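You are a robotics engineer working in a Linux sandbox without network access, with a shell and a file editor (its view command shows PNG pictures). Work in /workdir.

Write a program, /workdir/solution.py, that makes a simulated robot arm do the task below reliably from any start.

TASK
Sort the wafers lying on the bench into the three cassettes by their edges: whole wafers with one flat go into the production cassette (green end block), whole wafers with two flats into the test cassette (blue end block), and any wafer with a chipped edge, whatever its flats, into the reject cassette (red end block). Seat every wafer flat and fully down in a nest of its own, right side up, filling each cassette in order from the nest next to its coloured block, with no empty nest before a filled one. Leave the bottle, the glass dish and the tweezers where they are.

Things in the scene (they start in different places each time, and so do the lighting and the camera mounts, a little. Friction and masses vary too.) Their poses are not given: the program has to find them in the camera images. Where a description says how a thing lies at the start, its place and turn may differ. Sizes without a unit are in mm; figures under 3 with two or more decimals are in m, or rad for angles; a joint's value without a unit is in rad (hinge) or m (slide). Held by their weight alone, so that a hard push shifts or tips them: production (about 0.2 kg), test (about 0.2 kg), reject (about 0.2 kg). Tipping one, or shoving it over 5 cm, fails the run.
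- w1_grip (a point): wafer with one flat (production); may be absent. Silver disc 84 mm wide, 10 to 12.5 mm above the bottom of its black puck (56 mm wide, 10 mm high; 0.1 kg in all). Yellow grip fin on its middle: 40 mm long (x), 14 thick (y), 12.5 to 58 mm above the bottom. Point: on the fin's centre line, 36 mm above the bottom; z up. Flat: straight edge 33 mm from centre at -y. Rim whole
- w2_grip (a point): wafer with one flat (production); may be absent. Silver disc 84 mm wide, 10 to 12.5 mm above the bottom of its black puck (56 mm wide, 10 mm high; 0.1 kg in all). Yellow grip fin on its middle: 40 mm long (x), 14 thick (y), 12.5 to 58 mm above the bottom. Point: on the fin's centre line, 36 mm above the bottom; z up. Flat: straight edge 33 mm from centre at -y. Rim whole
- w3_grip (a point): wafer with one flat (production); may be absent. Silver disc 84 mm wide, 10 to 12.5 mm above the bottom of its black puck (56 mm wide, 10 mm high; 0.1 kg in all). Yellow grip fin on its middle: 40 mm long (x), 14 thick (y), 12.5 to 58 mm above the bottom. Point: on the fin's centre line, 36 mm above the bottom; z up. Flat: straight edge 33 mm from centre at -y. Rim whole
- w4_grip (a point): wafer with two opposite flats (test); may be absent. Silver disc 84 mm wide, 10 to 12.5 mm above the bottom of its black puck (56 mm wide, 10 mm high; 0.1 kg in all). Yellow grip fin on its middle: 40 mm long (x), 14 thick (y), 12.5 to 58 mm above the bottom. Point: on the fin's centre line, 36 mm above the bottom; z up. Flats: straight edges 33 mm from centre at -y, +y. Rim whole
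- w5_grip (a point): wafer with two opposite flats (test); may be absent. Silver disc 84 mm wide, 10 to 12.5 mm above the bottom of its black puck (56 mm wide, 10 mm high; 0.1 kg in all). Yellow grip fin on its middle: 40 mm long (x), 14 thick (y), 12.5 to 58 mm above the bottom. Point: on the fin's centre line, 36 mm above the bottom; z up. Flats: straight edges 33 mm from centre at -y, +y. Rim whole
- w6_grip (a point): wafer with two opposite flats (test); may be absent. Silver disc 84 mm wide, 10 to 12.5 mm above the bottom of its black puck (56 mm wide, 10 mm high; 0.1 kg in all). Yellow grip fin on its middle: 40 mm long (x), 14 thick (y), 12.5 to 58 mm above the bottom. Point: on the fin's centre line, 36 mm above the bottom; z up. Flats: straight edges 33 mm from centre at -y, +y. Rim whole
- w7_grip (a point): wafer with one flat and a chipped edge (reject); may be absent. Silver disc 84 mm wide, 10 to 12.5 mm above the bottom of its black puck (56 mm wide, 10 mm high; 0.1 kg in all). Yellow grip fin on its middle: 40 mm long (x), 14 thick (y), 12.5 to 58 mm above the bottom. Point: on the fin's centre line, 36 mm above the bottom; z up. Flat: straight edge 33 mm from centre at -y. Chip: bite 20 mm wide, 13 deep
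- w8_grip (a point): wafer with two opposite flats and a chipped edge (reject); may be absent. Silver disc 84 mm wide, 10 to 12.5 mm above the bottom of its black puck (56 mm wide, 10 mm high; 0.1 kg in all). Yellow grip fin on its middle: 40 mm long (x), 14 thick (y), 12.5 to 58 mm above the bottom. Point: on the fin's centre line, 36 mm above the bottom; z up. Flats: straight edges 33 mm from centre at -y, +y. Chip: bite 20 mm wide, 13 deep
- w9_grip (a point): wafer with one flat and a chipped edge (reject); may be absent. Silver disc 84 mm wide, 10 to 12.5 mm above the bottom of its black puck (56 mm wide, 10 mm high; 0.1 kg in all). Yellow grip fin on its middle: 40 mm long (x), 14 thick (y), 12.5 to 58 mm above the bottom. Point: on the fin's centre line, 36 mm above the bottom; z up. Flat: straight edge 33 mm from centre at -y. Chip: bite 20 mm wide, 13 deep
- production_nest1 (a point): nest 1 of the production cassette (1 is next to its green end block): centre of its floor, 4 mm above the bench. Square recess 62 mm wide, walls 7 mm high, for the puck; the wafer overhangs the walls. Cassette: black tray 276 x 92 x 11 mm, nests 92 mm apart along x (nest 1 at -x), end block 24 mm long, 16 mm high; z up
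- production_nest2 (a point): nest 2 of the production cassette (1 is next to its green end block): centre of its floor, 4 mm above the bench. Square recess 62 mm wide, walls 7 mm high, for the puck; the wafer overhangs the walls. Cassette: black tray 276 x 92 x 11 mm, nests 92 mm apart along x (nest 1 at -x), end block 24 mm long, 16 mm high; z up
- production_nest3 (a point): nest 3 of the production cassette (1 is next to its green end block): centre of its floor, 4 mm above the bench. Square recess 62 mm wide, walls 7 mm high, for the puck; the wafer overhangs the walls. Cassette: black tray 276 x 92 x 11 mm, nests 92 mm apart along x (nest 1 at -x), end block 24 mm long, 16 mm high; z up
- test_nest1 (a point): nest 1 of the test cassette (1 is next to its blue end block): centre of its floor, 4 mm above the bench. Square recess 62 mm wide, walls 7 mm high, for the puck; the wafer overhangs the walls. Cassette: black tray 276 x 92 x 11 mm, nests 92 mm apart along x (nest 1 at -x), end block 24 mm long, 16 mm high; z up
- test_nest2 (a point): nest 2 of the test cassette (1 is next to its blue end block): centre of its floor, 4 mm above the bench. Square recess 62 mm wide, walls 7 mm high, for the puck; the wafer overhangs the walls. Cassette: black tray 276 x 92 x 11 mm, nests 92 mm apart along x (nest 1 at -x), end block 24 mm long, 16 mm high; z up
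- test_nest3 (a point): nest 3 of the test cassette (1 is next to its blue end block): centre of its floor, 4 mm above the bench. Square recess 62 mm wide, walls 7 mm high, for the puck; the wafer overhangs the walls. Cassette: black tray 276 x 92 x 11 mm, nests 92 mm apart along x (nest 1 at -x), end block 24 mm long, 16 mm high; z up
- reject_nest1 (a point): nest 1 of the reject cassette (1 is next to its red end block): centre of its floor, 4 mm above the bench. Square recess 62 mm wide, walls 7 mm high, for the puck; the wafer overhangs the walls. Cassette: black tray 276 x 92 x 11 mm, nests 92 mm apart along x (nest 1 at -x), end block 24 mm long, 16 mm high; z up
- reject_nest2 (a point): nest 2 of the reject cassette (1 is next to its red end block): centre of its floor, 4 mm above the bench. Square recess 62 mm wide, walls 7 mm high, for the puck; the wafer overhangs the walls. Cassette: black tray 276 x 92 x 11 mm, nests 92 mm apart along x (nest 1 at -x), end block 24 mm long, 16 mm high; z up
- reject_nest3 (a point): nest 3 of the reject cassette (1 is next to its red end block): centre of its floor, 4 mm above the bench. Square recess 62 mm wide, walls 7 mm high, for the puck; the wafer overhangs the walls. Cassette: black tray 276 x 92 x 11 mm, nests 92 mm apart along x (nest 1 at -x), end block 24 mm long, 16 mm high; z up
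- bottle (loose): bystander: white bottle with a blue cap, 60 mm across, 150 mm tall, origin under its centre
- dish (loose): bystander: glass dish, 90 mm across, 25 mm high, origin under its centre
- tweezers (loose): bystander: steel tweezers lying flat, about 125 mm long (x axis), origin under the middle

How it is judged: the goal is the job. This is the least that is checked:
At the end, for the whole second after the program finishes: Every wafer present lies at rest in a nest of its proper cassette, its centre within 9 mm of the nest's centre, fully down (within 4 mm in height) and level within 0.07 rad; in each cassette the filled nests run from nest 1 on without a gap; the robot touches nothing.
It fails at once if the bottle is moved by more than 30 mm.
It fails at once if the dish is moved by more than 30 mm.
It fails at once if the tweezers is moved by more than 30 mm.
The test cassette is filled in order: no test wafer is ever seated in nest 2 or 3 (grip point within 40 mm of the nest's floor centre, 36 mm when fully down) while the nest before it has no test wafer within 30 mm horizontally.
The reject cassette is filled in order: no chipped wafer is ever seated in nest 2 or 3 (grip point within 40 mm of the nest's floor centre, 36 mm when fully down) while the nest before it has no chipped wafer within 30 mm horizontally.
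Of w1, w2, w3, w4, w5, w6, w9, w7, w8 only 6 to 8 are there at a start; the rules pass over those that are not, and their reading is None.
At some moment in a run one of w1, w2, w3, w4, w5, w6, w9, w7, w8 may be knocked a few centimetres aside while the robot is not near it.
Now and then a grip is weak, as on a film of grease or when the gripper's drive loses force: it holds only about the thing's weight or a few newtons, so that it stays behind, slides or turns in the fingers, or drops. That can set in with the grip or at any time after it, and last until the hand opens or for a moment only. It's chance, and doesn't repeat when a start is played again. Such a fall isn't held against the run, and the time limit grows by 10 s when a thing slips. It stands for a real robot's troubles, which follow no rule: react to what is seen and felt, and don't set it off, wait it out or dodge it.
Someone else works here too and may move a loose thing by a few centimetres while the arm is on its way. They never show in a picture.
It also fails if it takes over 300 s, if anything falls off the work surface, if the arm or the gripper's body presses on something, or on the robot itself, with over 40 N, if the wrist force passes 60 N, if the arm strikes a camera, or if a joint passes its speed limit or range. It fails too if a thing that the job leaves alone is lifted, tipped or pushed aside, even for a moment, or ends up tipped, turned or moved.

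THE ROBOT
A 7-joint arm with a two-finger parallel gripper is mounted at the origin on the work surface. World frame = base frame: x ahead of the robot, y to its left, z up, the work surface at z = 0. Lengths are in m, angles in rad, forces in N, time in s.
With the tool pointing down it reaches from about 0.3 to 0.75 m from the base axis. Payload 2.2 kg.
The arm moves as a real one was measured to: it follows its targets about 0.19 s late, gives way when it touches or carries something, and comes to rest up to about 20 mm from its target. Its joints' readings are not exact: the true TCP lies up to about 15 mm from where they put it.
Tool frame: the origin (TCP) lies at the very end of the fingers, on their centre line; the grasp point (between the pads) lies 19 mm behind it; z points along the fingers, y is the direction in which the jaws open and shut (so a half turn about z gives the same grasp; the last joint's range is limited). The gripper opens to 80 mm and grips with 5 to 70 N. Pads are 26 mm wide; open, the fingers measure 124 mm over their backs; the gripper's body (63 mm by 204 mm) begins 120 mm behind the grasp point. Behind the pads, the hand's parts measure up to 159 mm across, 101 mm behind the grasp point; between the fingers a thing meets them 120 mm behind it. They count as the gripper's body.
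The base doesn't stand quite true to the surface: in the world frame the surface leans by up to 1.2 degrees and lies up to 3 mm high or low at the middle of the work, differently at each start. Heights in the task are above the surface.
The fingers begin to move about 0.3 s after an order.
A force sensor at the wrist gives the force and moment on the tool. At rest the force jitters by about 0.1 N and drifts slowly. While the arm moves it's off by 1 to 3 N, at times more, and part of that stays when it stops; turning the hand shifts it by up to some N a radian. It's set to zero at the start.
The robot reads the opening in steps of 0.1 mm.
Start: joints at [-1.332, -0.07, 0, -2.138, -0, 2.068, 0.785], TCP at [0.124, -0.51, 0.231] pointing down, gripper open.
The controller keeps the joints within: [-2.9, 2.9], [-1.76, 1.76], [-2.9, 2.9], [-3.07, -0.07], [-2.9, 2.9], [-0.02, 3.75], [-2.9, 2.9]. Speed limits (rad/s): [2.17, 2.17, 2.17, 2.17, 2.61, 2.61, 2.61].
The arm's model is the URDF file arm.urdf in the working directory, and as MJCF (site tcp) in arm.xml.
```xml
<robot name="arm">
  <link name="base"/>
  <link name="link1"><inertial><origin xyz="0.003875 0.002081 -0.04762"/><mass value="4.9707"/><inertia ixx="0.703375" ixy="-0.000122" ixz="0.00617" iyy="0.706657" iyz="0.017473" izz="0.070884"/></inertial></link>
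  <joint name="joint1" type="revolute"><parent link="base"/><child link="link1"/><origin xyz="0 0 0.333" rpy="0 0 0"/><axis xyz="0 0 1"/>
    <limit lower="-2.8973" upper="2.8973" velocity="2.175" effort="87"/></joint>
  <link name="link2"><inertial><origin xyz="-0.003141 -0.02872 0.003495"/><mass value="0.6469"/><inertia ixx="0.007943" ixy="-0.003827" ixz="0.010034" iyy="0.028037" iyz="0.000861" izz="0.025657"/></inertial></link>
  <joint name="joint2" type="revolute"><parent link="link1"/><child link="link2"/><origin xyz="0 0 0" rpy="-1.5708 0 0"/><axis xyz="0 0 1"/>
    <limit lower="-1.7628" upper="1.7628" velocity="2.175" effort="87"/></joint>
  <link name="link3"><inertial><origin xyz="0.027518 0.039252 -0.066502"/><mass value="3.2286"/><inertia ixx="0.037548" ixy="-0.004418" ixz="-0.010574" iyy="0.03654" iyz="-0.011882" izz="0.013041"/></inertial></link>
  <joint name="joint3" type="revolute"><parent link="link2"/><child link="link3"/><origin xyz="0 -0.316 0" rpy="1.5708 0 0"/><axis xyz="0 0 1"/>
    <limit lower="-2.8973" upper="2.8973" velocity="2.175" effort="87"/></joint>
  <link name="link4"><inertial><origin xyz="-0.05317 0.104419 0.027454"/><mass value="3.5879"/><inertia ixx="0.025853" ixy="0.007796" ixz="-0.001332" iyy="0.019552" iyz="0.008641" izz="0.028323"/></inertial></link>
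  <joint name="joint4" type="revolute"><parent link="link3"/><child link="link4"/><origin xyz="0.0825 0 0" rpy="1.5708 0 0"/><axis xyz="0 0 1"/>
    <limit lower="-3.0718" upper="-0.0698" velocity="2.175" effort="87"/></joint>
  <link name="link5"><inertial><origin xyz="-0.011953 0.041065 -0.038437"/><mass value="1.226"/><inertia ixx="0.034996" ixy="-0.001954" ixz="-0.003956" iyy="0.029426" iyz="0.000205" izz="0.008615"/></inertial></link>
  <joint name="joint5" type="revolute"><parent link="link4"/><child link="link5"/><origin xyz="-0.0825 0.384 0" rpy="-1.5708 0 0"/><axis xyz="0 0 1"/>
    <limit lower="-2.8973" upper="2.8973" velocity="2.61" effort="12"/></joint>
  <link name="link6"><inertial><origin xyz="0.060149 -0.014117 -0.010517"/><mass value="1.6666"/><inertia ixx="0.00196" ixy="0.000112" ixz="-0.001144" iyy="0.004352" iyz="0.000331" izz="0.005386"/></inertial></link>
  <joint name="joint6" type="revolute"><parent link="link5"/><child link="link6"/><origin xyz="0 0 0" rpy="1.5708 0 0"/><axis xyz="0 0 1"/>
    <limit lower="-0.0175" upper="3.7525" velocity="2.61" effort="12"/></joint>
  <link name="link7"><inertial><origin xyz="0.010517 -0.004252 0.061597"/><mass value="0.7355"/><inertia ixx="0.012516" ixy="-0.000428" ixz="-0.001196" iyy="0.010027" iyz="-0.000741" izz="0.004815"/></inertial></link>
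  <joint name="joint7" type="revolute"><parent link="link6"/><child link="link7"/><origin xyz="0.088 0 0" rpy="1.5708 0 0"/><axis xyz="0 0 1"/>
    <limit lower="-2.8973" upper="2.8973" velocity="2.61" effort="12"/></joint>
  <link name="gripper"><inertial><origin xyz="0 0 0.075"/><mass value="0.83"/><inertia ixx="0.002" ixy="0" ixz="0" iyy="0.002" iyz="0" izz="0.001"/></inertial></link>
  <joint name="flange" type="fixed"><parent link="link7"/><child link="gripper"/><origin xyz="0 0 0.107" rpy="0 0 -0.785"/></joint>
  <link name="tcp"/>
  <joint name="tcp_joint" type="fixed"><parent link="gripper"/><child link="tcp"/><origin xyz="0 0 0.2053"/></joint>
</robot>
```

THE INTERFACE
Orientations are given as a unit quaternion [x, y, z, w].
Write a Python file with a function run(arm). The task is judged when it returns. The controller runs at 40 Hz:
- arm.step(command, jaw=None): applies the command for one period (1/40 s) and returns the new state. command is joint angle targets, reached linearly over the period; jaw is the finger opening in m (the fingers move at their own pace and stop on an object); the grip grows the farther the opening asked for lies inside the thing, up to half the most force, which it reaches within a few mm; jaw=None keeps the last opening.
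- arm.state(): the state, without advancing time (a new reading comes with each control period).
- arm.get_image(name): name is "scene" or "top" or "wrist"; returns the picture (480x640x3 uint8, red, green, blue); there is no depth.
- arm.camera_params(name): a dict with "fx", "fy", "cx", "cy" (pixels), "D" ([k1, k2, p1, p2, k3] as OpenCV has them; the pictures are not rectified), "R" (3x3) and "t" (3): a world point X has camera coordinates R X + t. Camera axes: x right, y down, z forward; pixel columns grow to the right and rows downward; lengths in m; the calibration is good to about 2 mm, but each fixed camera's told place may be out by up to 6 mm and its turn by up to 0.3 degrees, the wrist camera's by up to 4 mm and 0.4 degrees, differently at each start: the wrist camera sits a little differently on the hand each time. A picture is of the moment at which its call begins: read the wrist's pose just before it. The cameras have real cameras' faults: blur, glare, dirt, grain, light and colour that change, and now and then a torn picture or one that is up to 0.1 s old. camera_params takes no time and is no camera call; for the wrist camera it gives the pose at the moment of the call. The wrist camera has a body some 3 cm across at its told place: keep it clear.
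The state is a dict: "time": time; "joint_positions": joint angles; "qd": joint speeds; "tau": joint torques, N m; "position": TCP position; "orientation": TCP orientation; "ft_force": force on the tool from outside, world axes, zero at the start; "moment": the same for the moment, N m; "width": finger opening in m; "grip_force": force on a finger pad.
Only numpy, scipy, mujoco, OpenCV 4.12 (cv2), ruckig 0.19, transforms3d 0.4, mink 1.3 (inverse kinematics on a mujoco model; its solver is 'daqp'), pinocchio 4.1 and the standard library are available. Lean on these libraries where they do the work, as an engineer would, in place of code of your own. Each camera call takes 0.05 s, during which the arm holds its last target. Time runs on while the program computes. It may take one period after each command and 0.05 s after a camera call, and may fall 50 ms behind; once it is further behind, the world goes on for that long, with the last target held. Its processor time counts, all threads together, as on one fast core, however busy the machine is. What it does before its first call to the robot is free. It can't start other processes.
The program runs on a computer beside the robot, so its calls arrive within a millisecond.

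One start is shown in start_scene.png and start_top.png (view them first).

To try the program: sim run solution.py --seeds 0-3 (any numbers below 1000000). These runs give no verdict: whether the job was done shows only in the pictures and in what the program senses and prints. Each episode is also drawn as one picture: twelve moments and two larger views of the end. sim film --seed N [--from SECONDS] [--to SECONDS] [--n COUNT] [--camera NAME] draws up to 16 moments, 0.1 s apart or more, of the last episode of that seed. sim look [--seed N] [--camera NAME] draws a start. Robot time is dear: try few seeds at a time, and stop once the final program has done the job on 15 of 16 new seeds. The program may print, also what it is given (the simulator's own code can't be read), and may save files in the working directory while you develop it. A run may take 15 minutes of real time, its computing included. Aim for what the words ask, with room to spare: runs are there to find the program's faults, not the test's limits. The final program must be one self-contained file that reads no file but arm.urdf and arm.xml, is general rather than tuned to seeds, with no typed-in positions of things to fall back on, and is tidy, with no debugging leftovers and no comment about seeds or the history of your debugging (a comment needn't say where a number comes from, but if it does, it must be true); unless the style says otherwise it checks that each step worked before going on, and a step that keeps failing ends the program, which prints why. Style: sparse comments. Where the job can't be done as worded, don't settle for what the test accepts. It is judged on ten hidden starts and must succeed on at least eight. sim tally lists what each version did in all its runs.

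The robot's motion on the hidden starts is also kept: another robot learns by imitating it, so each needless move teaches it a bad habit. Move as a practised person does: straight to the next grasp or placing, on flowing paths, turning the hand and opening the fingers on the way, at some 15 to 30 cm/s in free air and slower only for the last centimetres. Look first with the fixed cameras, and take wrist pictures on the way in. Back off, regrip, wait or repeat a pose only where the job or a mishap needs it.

View /workdir/start_scene.png

View /workdir/start_top.png

```bash
cd /workdir; ls -la; cat arm.xml; sim --help; sim run --help; nproc; python3 --version
```

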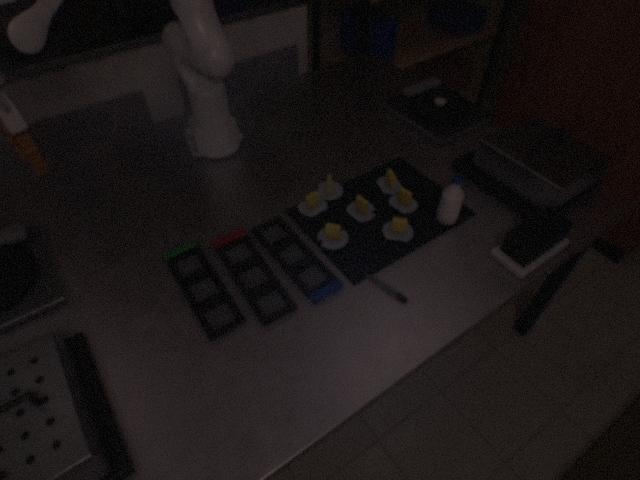

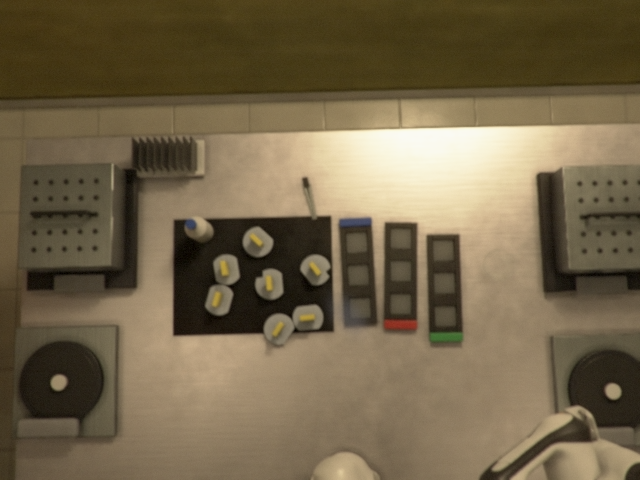

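```text
total 840
drwxr-xr-x  3 agent agent   4096 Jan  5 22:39 .
drwxr-xr-x 23 root  root    4096 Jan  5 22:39 ..
-rw-r--r--  1 agent agent   3568 Jan  1  1970 arm.urdf
-rw-r--r--  1 agent agent   2540 Jan  1  1970 arm.xml
drwxr-xr-x  2 agent agent   4096 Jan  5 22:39 pics
-rw-r--r--  1 agent agent 472734 Jan  1  1970 start_scene.png
-rw-r--r--  1 agent agent 360451 Jan  1  1970 start_top.png
<mujoco model="arm">
  <compiler angle="radian" eulerseq="XYZ"/>
  <worldbody>
    <body name="link1" pos="0 0 0.333" euler="0 0 0">
      <joint name="joint1" axis="0 0 1" range="-2.8973 2.8973" armature="0.0796"/>
      <inertial pos="0.003875 0.002081 -0.04762" mass="4.9707" fullinertia="0.703375 0.706657 0.070884 -0.000122 0.00617 0.017473"/>
      <body name="link2" pos="0 0 0" euler="-1.5708 0 0">
        <joint name="joint2" axis="0 0 1" range="-1.7628 1.7628" armature="0.0638"/>
        <inertial pos="-0.003141 -0.02872 0.003495" mass="0.6469" fullinertia="0.007943 0.028037 0.025657 -0.003827 0.010034 0.000861"/>
        <body name="link3" pos="0 -0.316 0" euler="1.5708 0 0">
          <joint name="joint3" axis="0 0 1" range="-2.8973 2.8973" armature="0.0486"/>
          <inertial pos="0.027518 0.039252 -0.066502" mass="3.2286" fullinertia="0.037548 0.03654 0.013041 -0.004418 -0.010574 -0.011882"/>
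          <body name="link4" pos="0.0825 0 0" euler="1.5708 0 0">
            <joint name="joint4" axis="0 0 1" range="-3.0718 -0.0698" armature="0.003"/>
            <inertial pos="-0.05317 0.104419 0.027454" mass="3.5879" fullinertia="0.025853 0.019552 0.028323 0.007796 -0.001332 0.008641"/>
            <body name="link5" pos="-0.0825 0.384 0" euler="-1.5708 0 0">
              <joint name="joint5" axis="0 0 1" range="-2.8973 2.8973" armature="0.0366"/>
              <inertial pos="-0.011953 0.041065 -0.038437" mass="1.226" fullinertia="0.034996 0.029426 0.008615 -0.001954 -0.003956 0.000205"/>
              <body name="link6" pos="0 0 0" euler="1.5708 0 0">
                <joint name="joint6" axis="0 0 1" range="-0.0175 3.7525" armature="0.018"/>
                <inertial pos="0.060149 -0.014117 -0.010517" mass="1.6666" fullinertia="0.00196 0.004352 0.005386 0.000112 -0.001144 0.000331"/>
                <body name="link7" pos="0.088 0 0" euler="1.5708 0 0">
                  <joint name="joint7" axis="0 0 1" range="-2.8973 2.8973" armature="0.0182"/>
                  <inertial pos="0.010517 -0.004252 0.061597" mass="0.7355" fullinertia="0.012516 0.010027 0.004815 -0.000428 -0.001196 -0.000741"/>
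                  <body name="gripper" pos="0 0 0.107" euler="0 0 -0.785">
                    <inertial pos="0 0 0.075" mass="0.83" diaginertia="0.002 0.002 0.001"/>
                    <site name="tcp" pos="0 0 0.2053"/>
                  </body>
                </body>
              </body>
            </body>
          </body>
        </body>
      </body>
    </body>
  </worldbody>
</mujoco>usage: sim [-h] {run,look,film,tally} ...

positional arguments:
  {run,look,film,tally}

options:
  -h, --help            show this help message and exit
usage: sim run [-h] [--seeds SEEDS] [--film] program

positional arguments:
  program

options:
  -h, --help     show this help message and exit
  --seeds SEEDS
  --film
4
Python 3.13.15
```

```bash
cd /workdir; sim look --help; sim film --help; for s in 1 2 3; do sim look --seed $s; done; sim look --seed 1 --camera wrist; ls pics
```

```text
usage: sim look [-h] [--seed SEED] [--camera CAMERA]

options:
  -h, --help       show this help message and exit
  --seed SEED
  --camera CAMERA
usage: sim film [-h] [--seed SEED] [--from START] [--to STOP] [--n N]
                [--camera CAMERA]

options:
  -h, --help       show this help message and exit
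  --seed SEED
  --from START
  --to STOP
  --n N
  --camera CAMERA
picture: /workdir/pics/look_1.png
picture: /workdir/pics/look_2.png
picture: /workdir/pics/look_3.png
picture: /workdir/pics/look_4.png
look_1.png
look_2.png
look_3.png
look_4.png
```

View /workdir/pics/look_1.png

View /workdir/pics/look_2.png

View /workdir/pics/look_4.png

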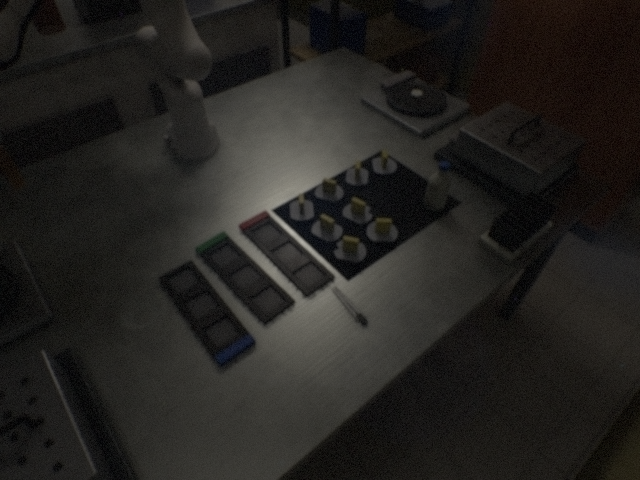

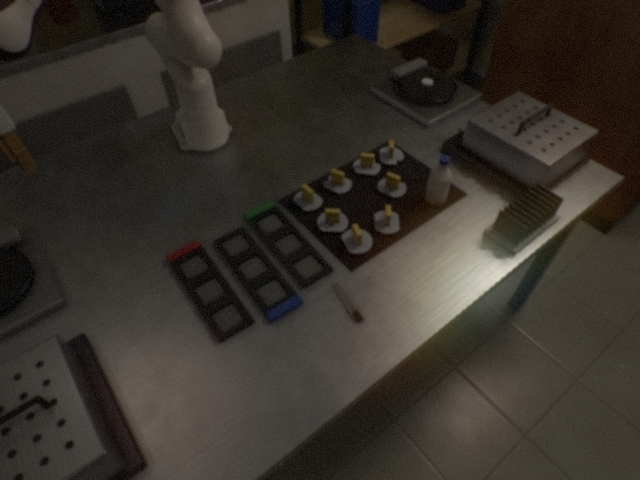

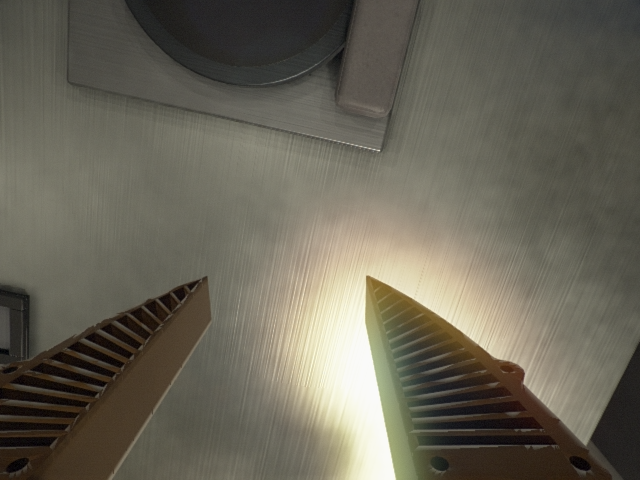

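```bash
cd /workdir; mkdir -p data; cat > probe0.py <<'E'
import numpy as np, pickle, os, time
def run(arm):
    d={'state':arm.state()}
    for n in ('top','scene','wrist'):
        d[n+'_p']=arm.camera_params(n)
        d[n]=[arm.get_image(n) for _ in range(3 if n!='wrist' else 1)]
    k=int(abs(d['top_p']['t'][0])*1e7)
    pickle.dump(d,open(f'data/p0_{k}.pkl','wb'))
    print(k)
    np.set_printoptions(precision=4,suppress=True)
    for n in ('top','scene','wrist'):
        p=d[n+'_p']; R=np.array(p['R']);t=np.array(p['t'])
        print(n,{a:p[a] for a in('fx','fy','cx','cy','D')},-R.T@t,R.ravel())
    print(d['state'])
E
time sim run probe0.py --seeds 0-3; ls data pics
```

```text
seed 0: ran (1.65 s)
  peaks (forces smoothed over 0.04 s; joint_speed as a share of its limit): {'wrist_N': 0.05, 'joint_speed': 0.0}
  printed:
    112972
    top {'fx': 605.0666666666666, 'fy': 605.0666666666666, 'cx': 336.3, 'cy': 253.76666666666665, 'D': array([-0.0024,  0.    ,  0.    ,  0.    ,  0.    ])} [ 0.4286 -0.0093  1.6935] [-0.0073 -0.9999 -0.0103 -0.9932  0.0085 -0.1162  0.1163  0.0094 -0.9932]
    scene {'fx': 429.8, 'fy': 429.6, 'cx': 320.5, 'cy': 239.9, 'D': array([-0.028 ,  0.0185,  0.    ,  0.    ,  0.    ])} [ 1.1676 -0.4318  0.895 ] [ 0.6187  0.7855  0.0107  0.6018 -0.4652 -0.6492 -0.505   0.4081 -0.7606]
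    wrist {'fx': 387.35, 'fy': 386.82, 'cx': 329.25, 'cy': 243.15, 'D': array([-0.0568,  0.0683, -0.0002,  0.0008, -0.0218])} [ 0.1235 -0.5901  0.4133] [-0.9719 -0.2354  0.0001 -0.2267  0.9363  0.2682 -0.0633  0.2606 -0.9634]
    {'time': 0.0, 'joint_positions': array([-1.332 , -0.0665,  0.    , -2.1385, -0.    ,  2.068 ,  0.785 ]), 'qd': array([-0.0008, -0.0004, -0.0005, -0.0003,  0.0002,  0.0002,  0.0004]), 'tau': array([ -0.1158, -28.213 ,  -0.1072,  23.0774,   0.552 ,   2.5169,
             0.0363]), 'position': array([ 0.1241, -0.5096,  0.229 ]), 'orientation': array([ 0.7863, -0.6178, -0.0016, -0.0012]), 'ft_force': array([0., 0., 0.]), 'moment': array([-0.0023, -0.0015, -0.0035]), 'grip_force': 0.0, 'width': 0.08052000000000001}
seed 1: ran (1.65 s)
  peaks (forces smoothed over 0.04 s; joint_speed as a share of its limit): {'wrist_N': 0.06, 'joint_speed': 0.0}
  printed:
    361511
    top {'fx': 605.0666666666666, 'fy': 605.0666666666666, 'cx': 336.3, 'cy': 253.76666666666665, 'D': array([-0.0024,  0.    ,  0.    ,  0.    ,  0.    ])} [0.4389 0.022  1.715 ] [-0.0201 -0.9998 -0.0031 -0.9941  0.0203 -0.1063  0.1063  0.0009 -0.9943]
    scene {'fx': 429.8, 'fy': 429.6, 'cx': 320.5, 'cy': 239.9, 'D': array([-0.028 ,  0.0185,  0.    ,  0.    ,  0.    ])} [ 1.1842 -0.4423  0.8501] [ 0.6388  0.7694 -0.0044  0.5637 -0.4719 -0.6779 -0.5236  0.4305 -0.7352]
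    wrist {'fx': 387.35, 'fy': 386.82, 'cx': 329.25, 'cy': 243.15, 'D': array([-0.0568,  0.0683, -0.0002,  0.0008, -0.0218])} [ 0.1235 -0.5901  0.4133] [-0.9719 -0.2354  0.0001 -0.2267  0.9363  0.2682 -0.0633  0.2606 -0.9634]
    {'time': 0.0, 'joint_positions': array([-1.332 , -0.0665,  0.    , -2.1385,  0.    ,  2.068 ,  0.785 ]), 'qd': array([-0.0005, -0.0006,  0.0013, -0.    ,  0.0004,  0.001 ,  0.0004]), 'tau': array([  0.4237, -28.3653,   0.4762,  23.0813,   0.6096,   2.5187,
             0.0343]), 'position': array([ 0.1241, -0.5096,  0.229 ]), 'orientation': array([ 0.7863, -0.6178, -0.0016, -0.0012]), 'ft_force': array([0., 0., 0.]), 'moment': array([ 0.0035, -0.008 ,  0.0024]), 'grip_force': 0.0, 'width': 0.08052000000000001}
seed 2: ran (1.65 s)
  peaks (forces smoothed over 0.04 s; joint_speed as a share of its limit): {'wrist_N': 0.05, 'joint_speed': 0.0}
  printed:
    15184
    top {'fx': 605.0666666666666, 'fy': 605.0666666666666, 'cx': 336.3, 'cy': 253.76666666666665, 'D': array([-0.0024,  0.    ,  0.    ,  0.    ,  0.    ])} [0.4159 0.0133 1.7161] [ 0.0145 -0.9999  0.0051 -0.9921 -0.015  -0.1244  0.1245 -0.0033 -0.9922]
    scene {'fx': 429.8, 'fy': 429.6, 'cx': 320.5, 'cy': 239.9, 'D': array([-0.028 ,  0.0185,  0.    ,  0.    ,  0.    ])} [ 1.1835 -0.4279  0.8785] [ 0.614   0.7893 -0.0015  0.6007 -0.4686 -0.6477 -0.5119  0.3968 -0.7619]
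    wrist {'fx': 387.35, 'fy': 386.82, 'cx': 329.25, 'cy': 243.15, 'D': array([-0.0568,  0.0683, -0.0002,  0.0008, -0.0218])} [ 0.1235 -0.5901  0.4133] [-0.9719 -0.2354  0.0001 -0.2267  0.9363  0.2682 -0.0633  0.2606 -0.9634]
    {'time': 0.0, 'joint_positions': array([-1.332 , -0.0665,  0.    , -2.1385, -0.    ,  2.068 ,  0.785 ]), 'qd': array([ 0.0004,  0.0012,  0.0005, -0.0001,  0.0003,  0.0003,  0.0001]), 'tau': array([ -0.2426, -28.1621,  -0.2933,  23.0886,   0.5643,   2.5245,
            -0.0216]), 'position': array([ 0.1241, -0.5096,  0.229 ]), 'orientation': array([ 0.7863, -0.6178, -0.0016, -0.0012]), 'ft_force': array([0., 0., 0.]), 'moment': array([ 0.0009,  0.0046, -0.0025]), 'grip_force': 0.0, 'width': 0.08052000000000001}
seed 3: ran (1.65 s)
  peaks (forces smoothed over 0.04 s; joint_speed as a share of its limit): {'wrist_N': 0.07, 'joint_speed': 0.0}
  printed:
    164077
    top {'fx': 605.0666666666666, 'fy': 605.0666666666666, 'cx': 336.3, 'cy': 253.76666666666665, 'D': array([-0.0024,  0.    ,  0.    ,  0.    ,  0.    ])} [0.4009 0.0104 1.7119] [ 0.0234 -0.9997 -0.009  -0.9927 -0.0222 -0.1189  0.1187  0.0117 -0.9929]
    scene {'fx': 429.8, 'fy': 429.6, 'cx': 320.5, 'cy': 239.9, 'D': array([-0.028 ,  0.0185,  0.    ,  0.    ,  0.    ])} [ 1.1682 -0.4362  0.8908] [ 0.6164  0.7873  0.0123  0.6119 -0.4692 -0.6368 -0.4956  0.4    -0.771 ]
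    wrist {'fx': 387.35, 'fy': 386.82, 'cx': 329.25, 'cy': 243.15, 'D': array([-0.0568,  0.0683, -0.0002,  0.0008, -0.0218])} [ 0.1235 -0.5901  0.4133] [-0.9719 -0.2354  0.0001 -0.2267  0.9363  0.2682 -0.0633  0.2606 -0.9634]
    {'time': 0.0, 'joint_positions': array([-1.332 , -0.0665, -0.    , -2.1385,  0.    ,  2.068 ,  0.785 ]), 'qd': array([-0.0002, -0.0001, -0.0006, -0.0011, -0.0004, -0.0012,  0.0003]), 'tau': array([ -0.5666, -28.4402,  -0.6648,  22.9514,   0.5501,   2.529 ,
             0.0483]), 'position': array([ 0.1241, -0.5096,  0.229 ]), 'orientation': array([ 0.7863, -0.6179, -0.0016, -0.0012]), 'ft_force': array([0., 0., 0.]), 'moment': array([-0.0023, -0.0032, -0.0049]), 'grip_force': 0.0, 'width': 0.08052000000000001}
4 run
data:
p0_112972.pkl
p0_15184.pkl
p0_164077.pkl
p0_361511.pkl

pics:
look_1.png
look_2.png
look_3.png
look_4.png

real	0m8.616s
user	0m0.033s
sys	0m0.017s
```

```bash
cd /workdir; sed -i '/print(n,/d;/print(d\[/d' probe0.py; sim run probe0.py --seeds 4-15 | grep -A0 -E '^ +[0-9]+$|^seed' | paste - - ; cat > m.py <<'E'
import pickle,glob,cv2,numpy as np
fs=sorted(glob.glob('data/p0_*.pkl'))
t=[]
for f in fs:
    d=pickle.load(open(f,'rb'))
    im=cv2.resize(d['top'][0][150:390,140:540],None,fx=1.25,fy=1.25,interpolation=cv2.INTER_CUBIC)[...,::-1].copy()
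    cv2.putText(im,f[8:-4],(5,15),0,.5,(0,0,255))
    t.append(im)
cv2.imwrite('m.png',np.vstack([np.hstack(t[i:i+4]) for i in range(0,16,4)]))
E
python3 m.py
```

View /workdir/m.png

```text
seed 4: ran (1.65 s)	--
    181714	seed 5: ran (1.65 s)
--	    195383
seed 6: ran (1.65 s)	--
    60790	seed 7: ran (1.65 s)
--	    116192
seed 8: ran (1.65 s)	--
    153982	seed 9: ran (1.65 s)
--	    302361
seed 10: ran (1.65 s)	--
    100403	seed 11: ran (1.65 s)
--	    315539
seed 12: ran (1.65 s)	--
    86668	seed 13: ran (1.65 s)
--	    260341
seed 14: ran (1.65 s)	--
    35568	seed 15: ran (1.65 s)
--	    234598
```

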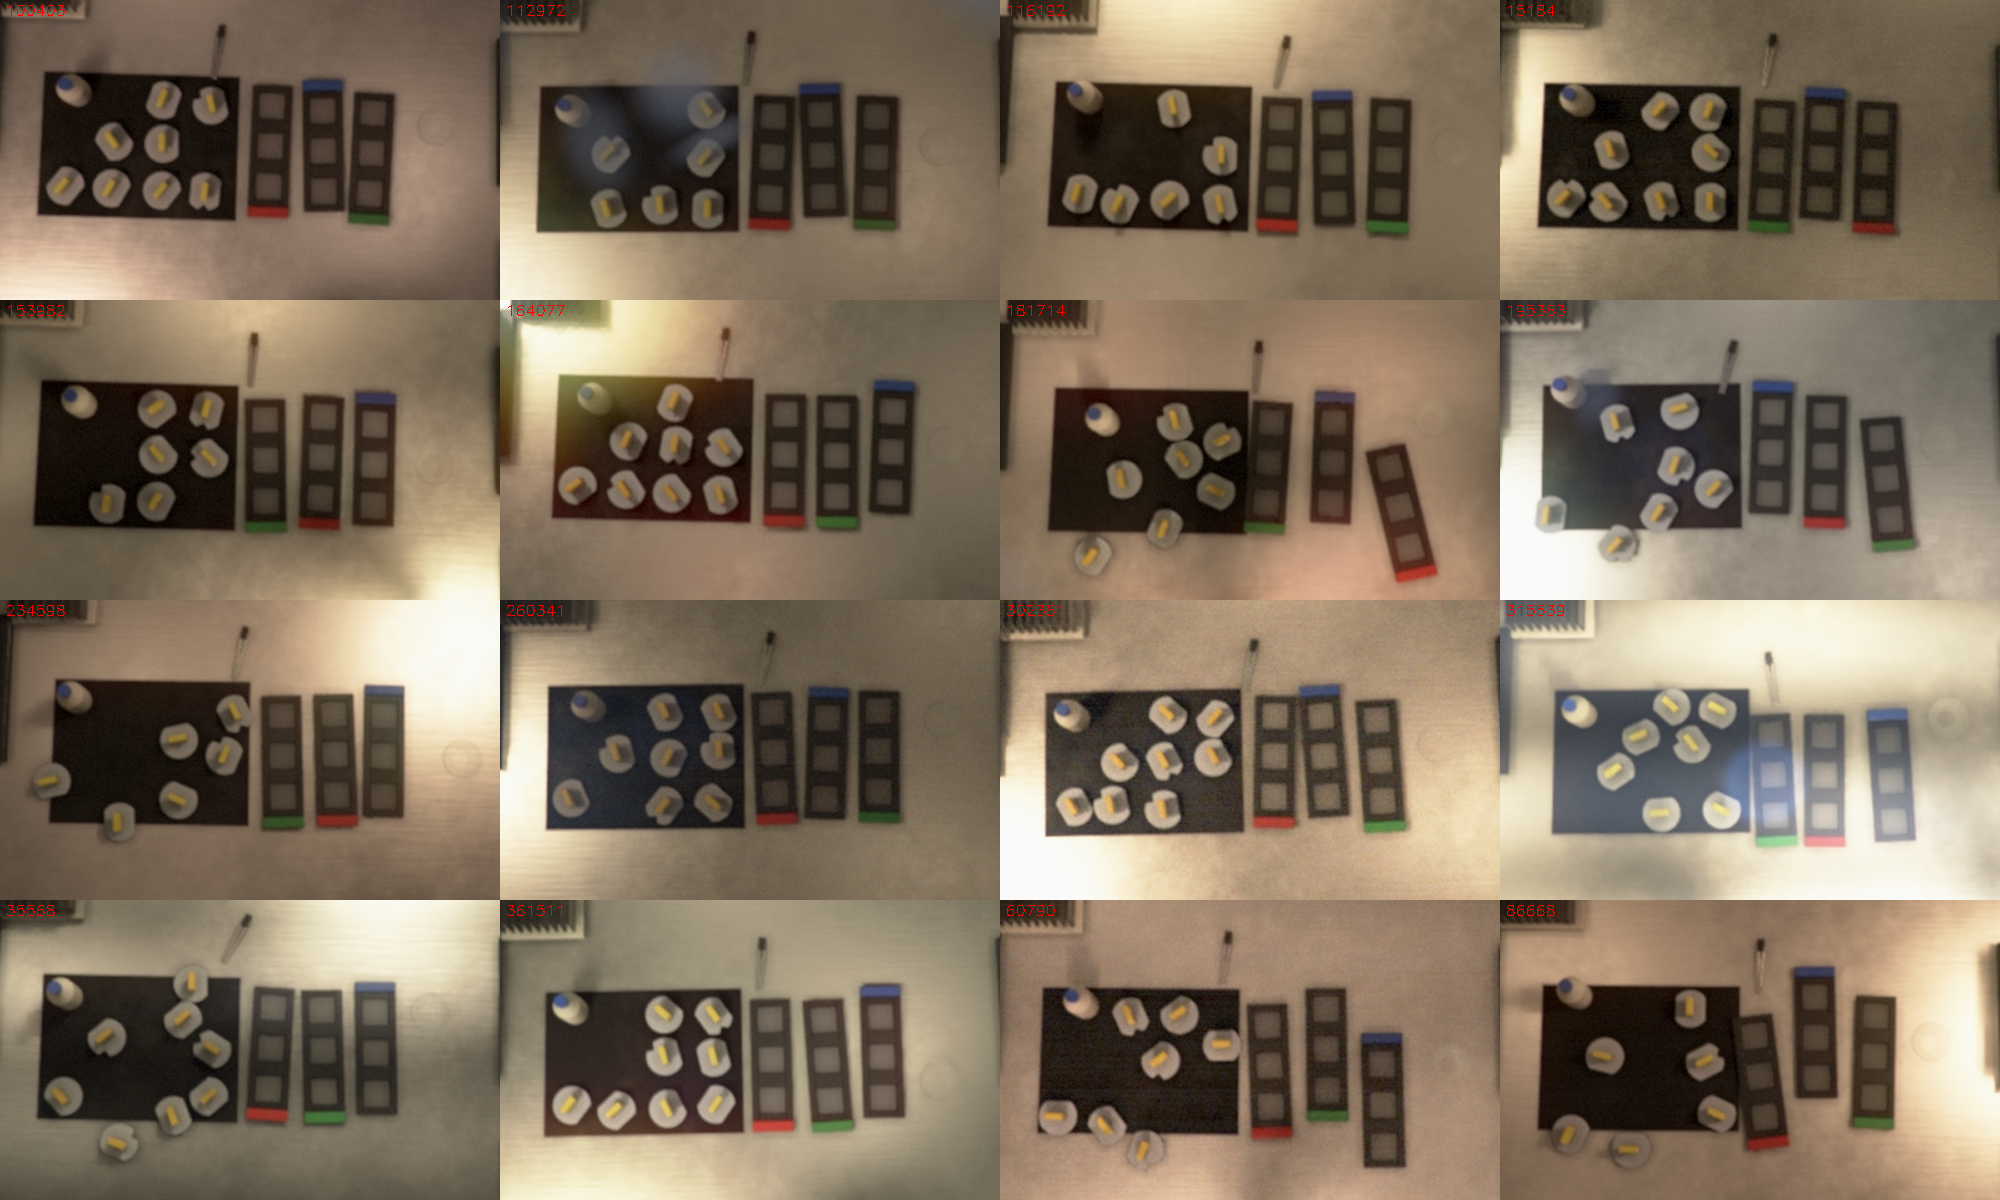

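```bash
cd /workdir; cat > m.py <<'E'
import pickle,glob,cv2,numpy as np,os
ids=[112972,361511,15184,164077,181714,195383,60790,116192,153982,302361,100403,315539,86668,260341,35568,234598]
for s,k in enumerate(ids):
    if os.path.exists(f'data/p0_{k}.pkl'): os.rename(f'data/p0_{k}.pkl',f'data/s{s:02d}.pkl')
fs=sorted(glob.glob('data/s??.pkl'))
t=[];u=[]
for f in fs:
    d=pickle.load(open(f,'rb'))
    im=cv2.resize(d['wrist'][0],None,fx=.75,fy=.75,interpolation=cv2.INTER_AREA)[...,::-1].copy()
    t.append(im)
    a=np.log(cv2.GaussianBlur(d['top'][0].astype(np.float32),(0,0),.7)+12)
    y=np.minimum(a[...,0],a[...,1])*0+(a[...,0]+a[...,1])/2-a[...,2]
    y=y[150:390,140:540]; y-=np.median(y)
    u.append(cv2.resize(np.clip(y*250+80,0,255).astype(np.uint8),None,fx=1.25,fy=1.25))
cv2.imwrite('m.png',np.vstack([np.hstack(t[i:i+4]) for i in range(0,16,4)]))
cv2.imwrite('m2.png',np.vstack([np.hstack(u[i:i+4]) for i in range(0,16,4)]))
E
python3 m.py
```

View /workdir/m.png

View /workdir/m2.png

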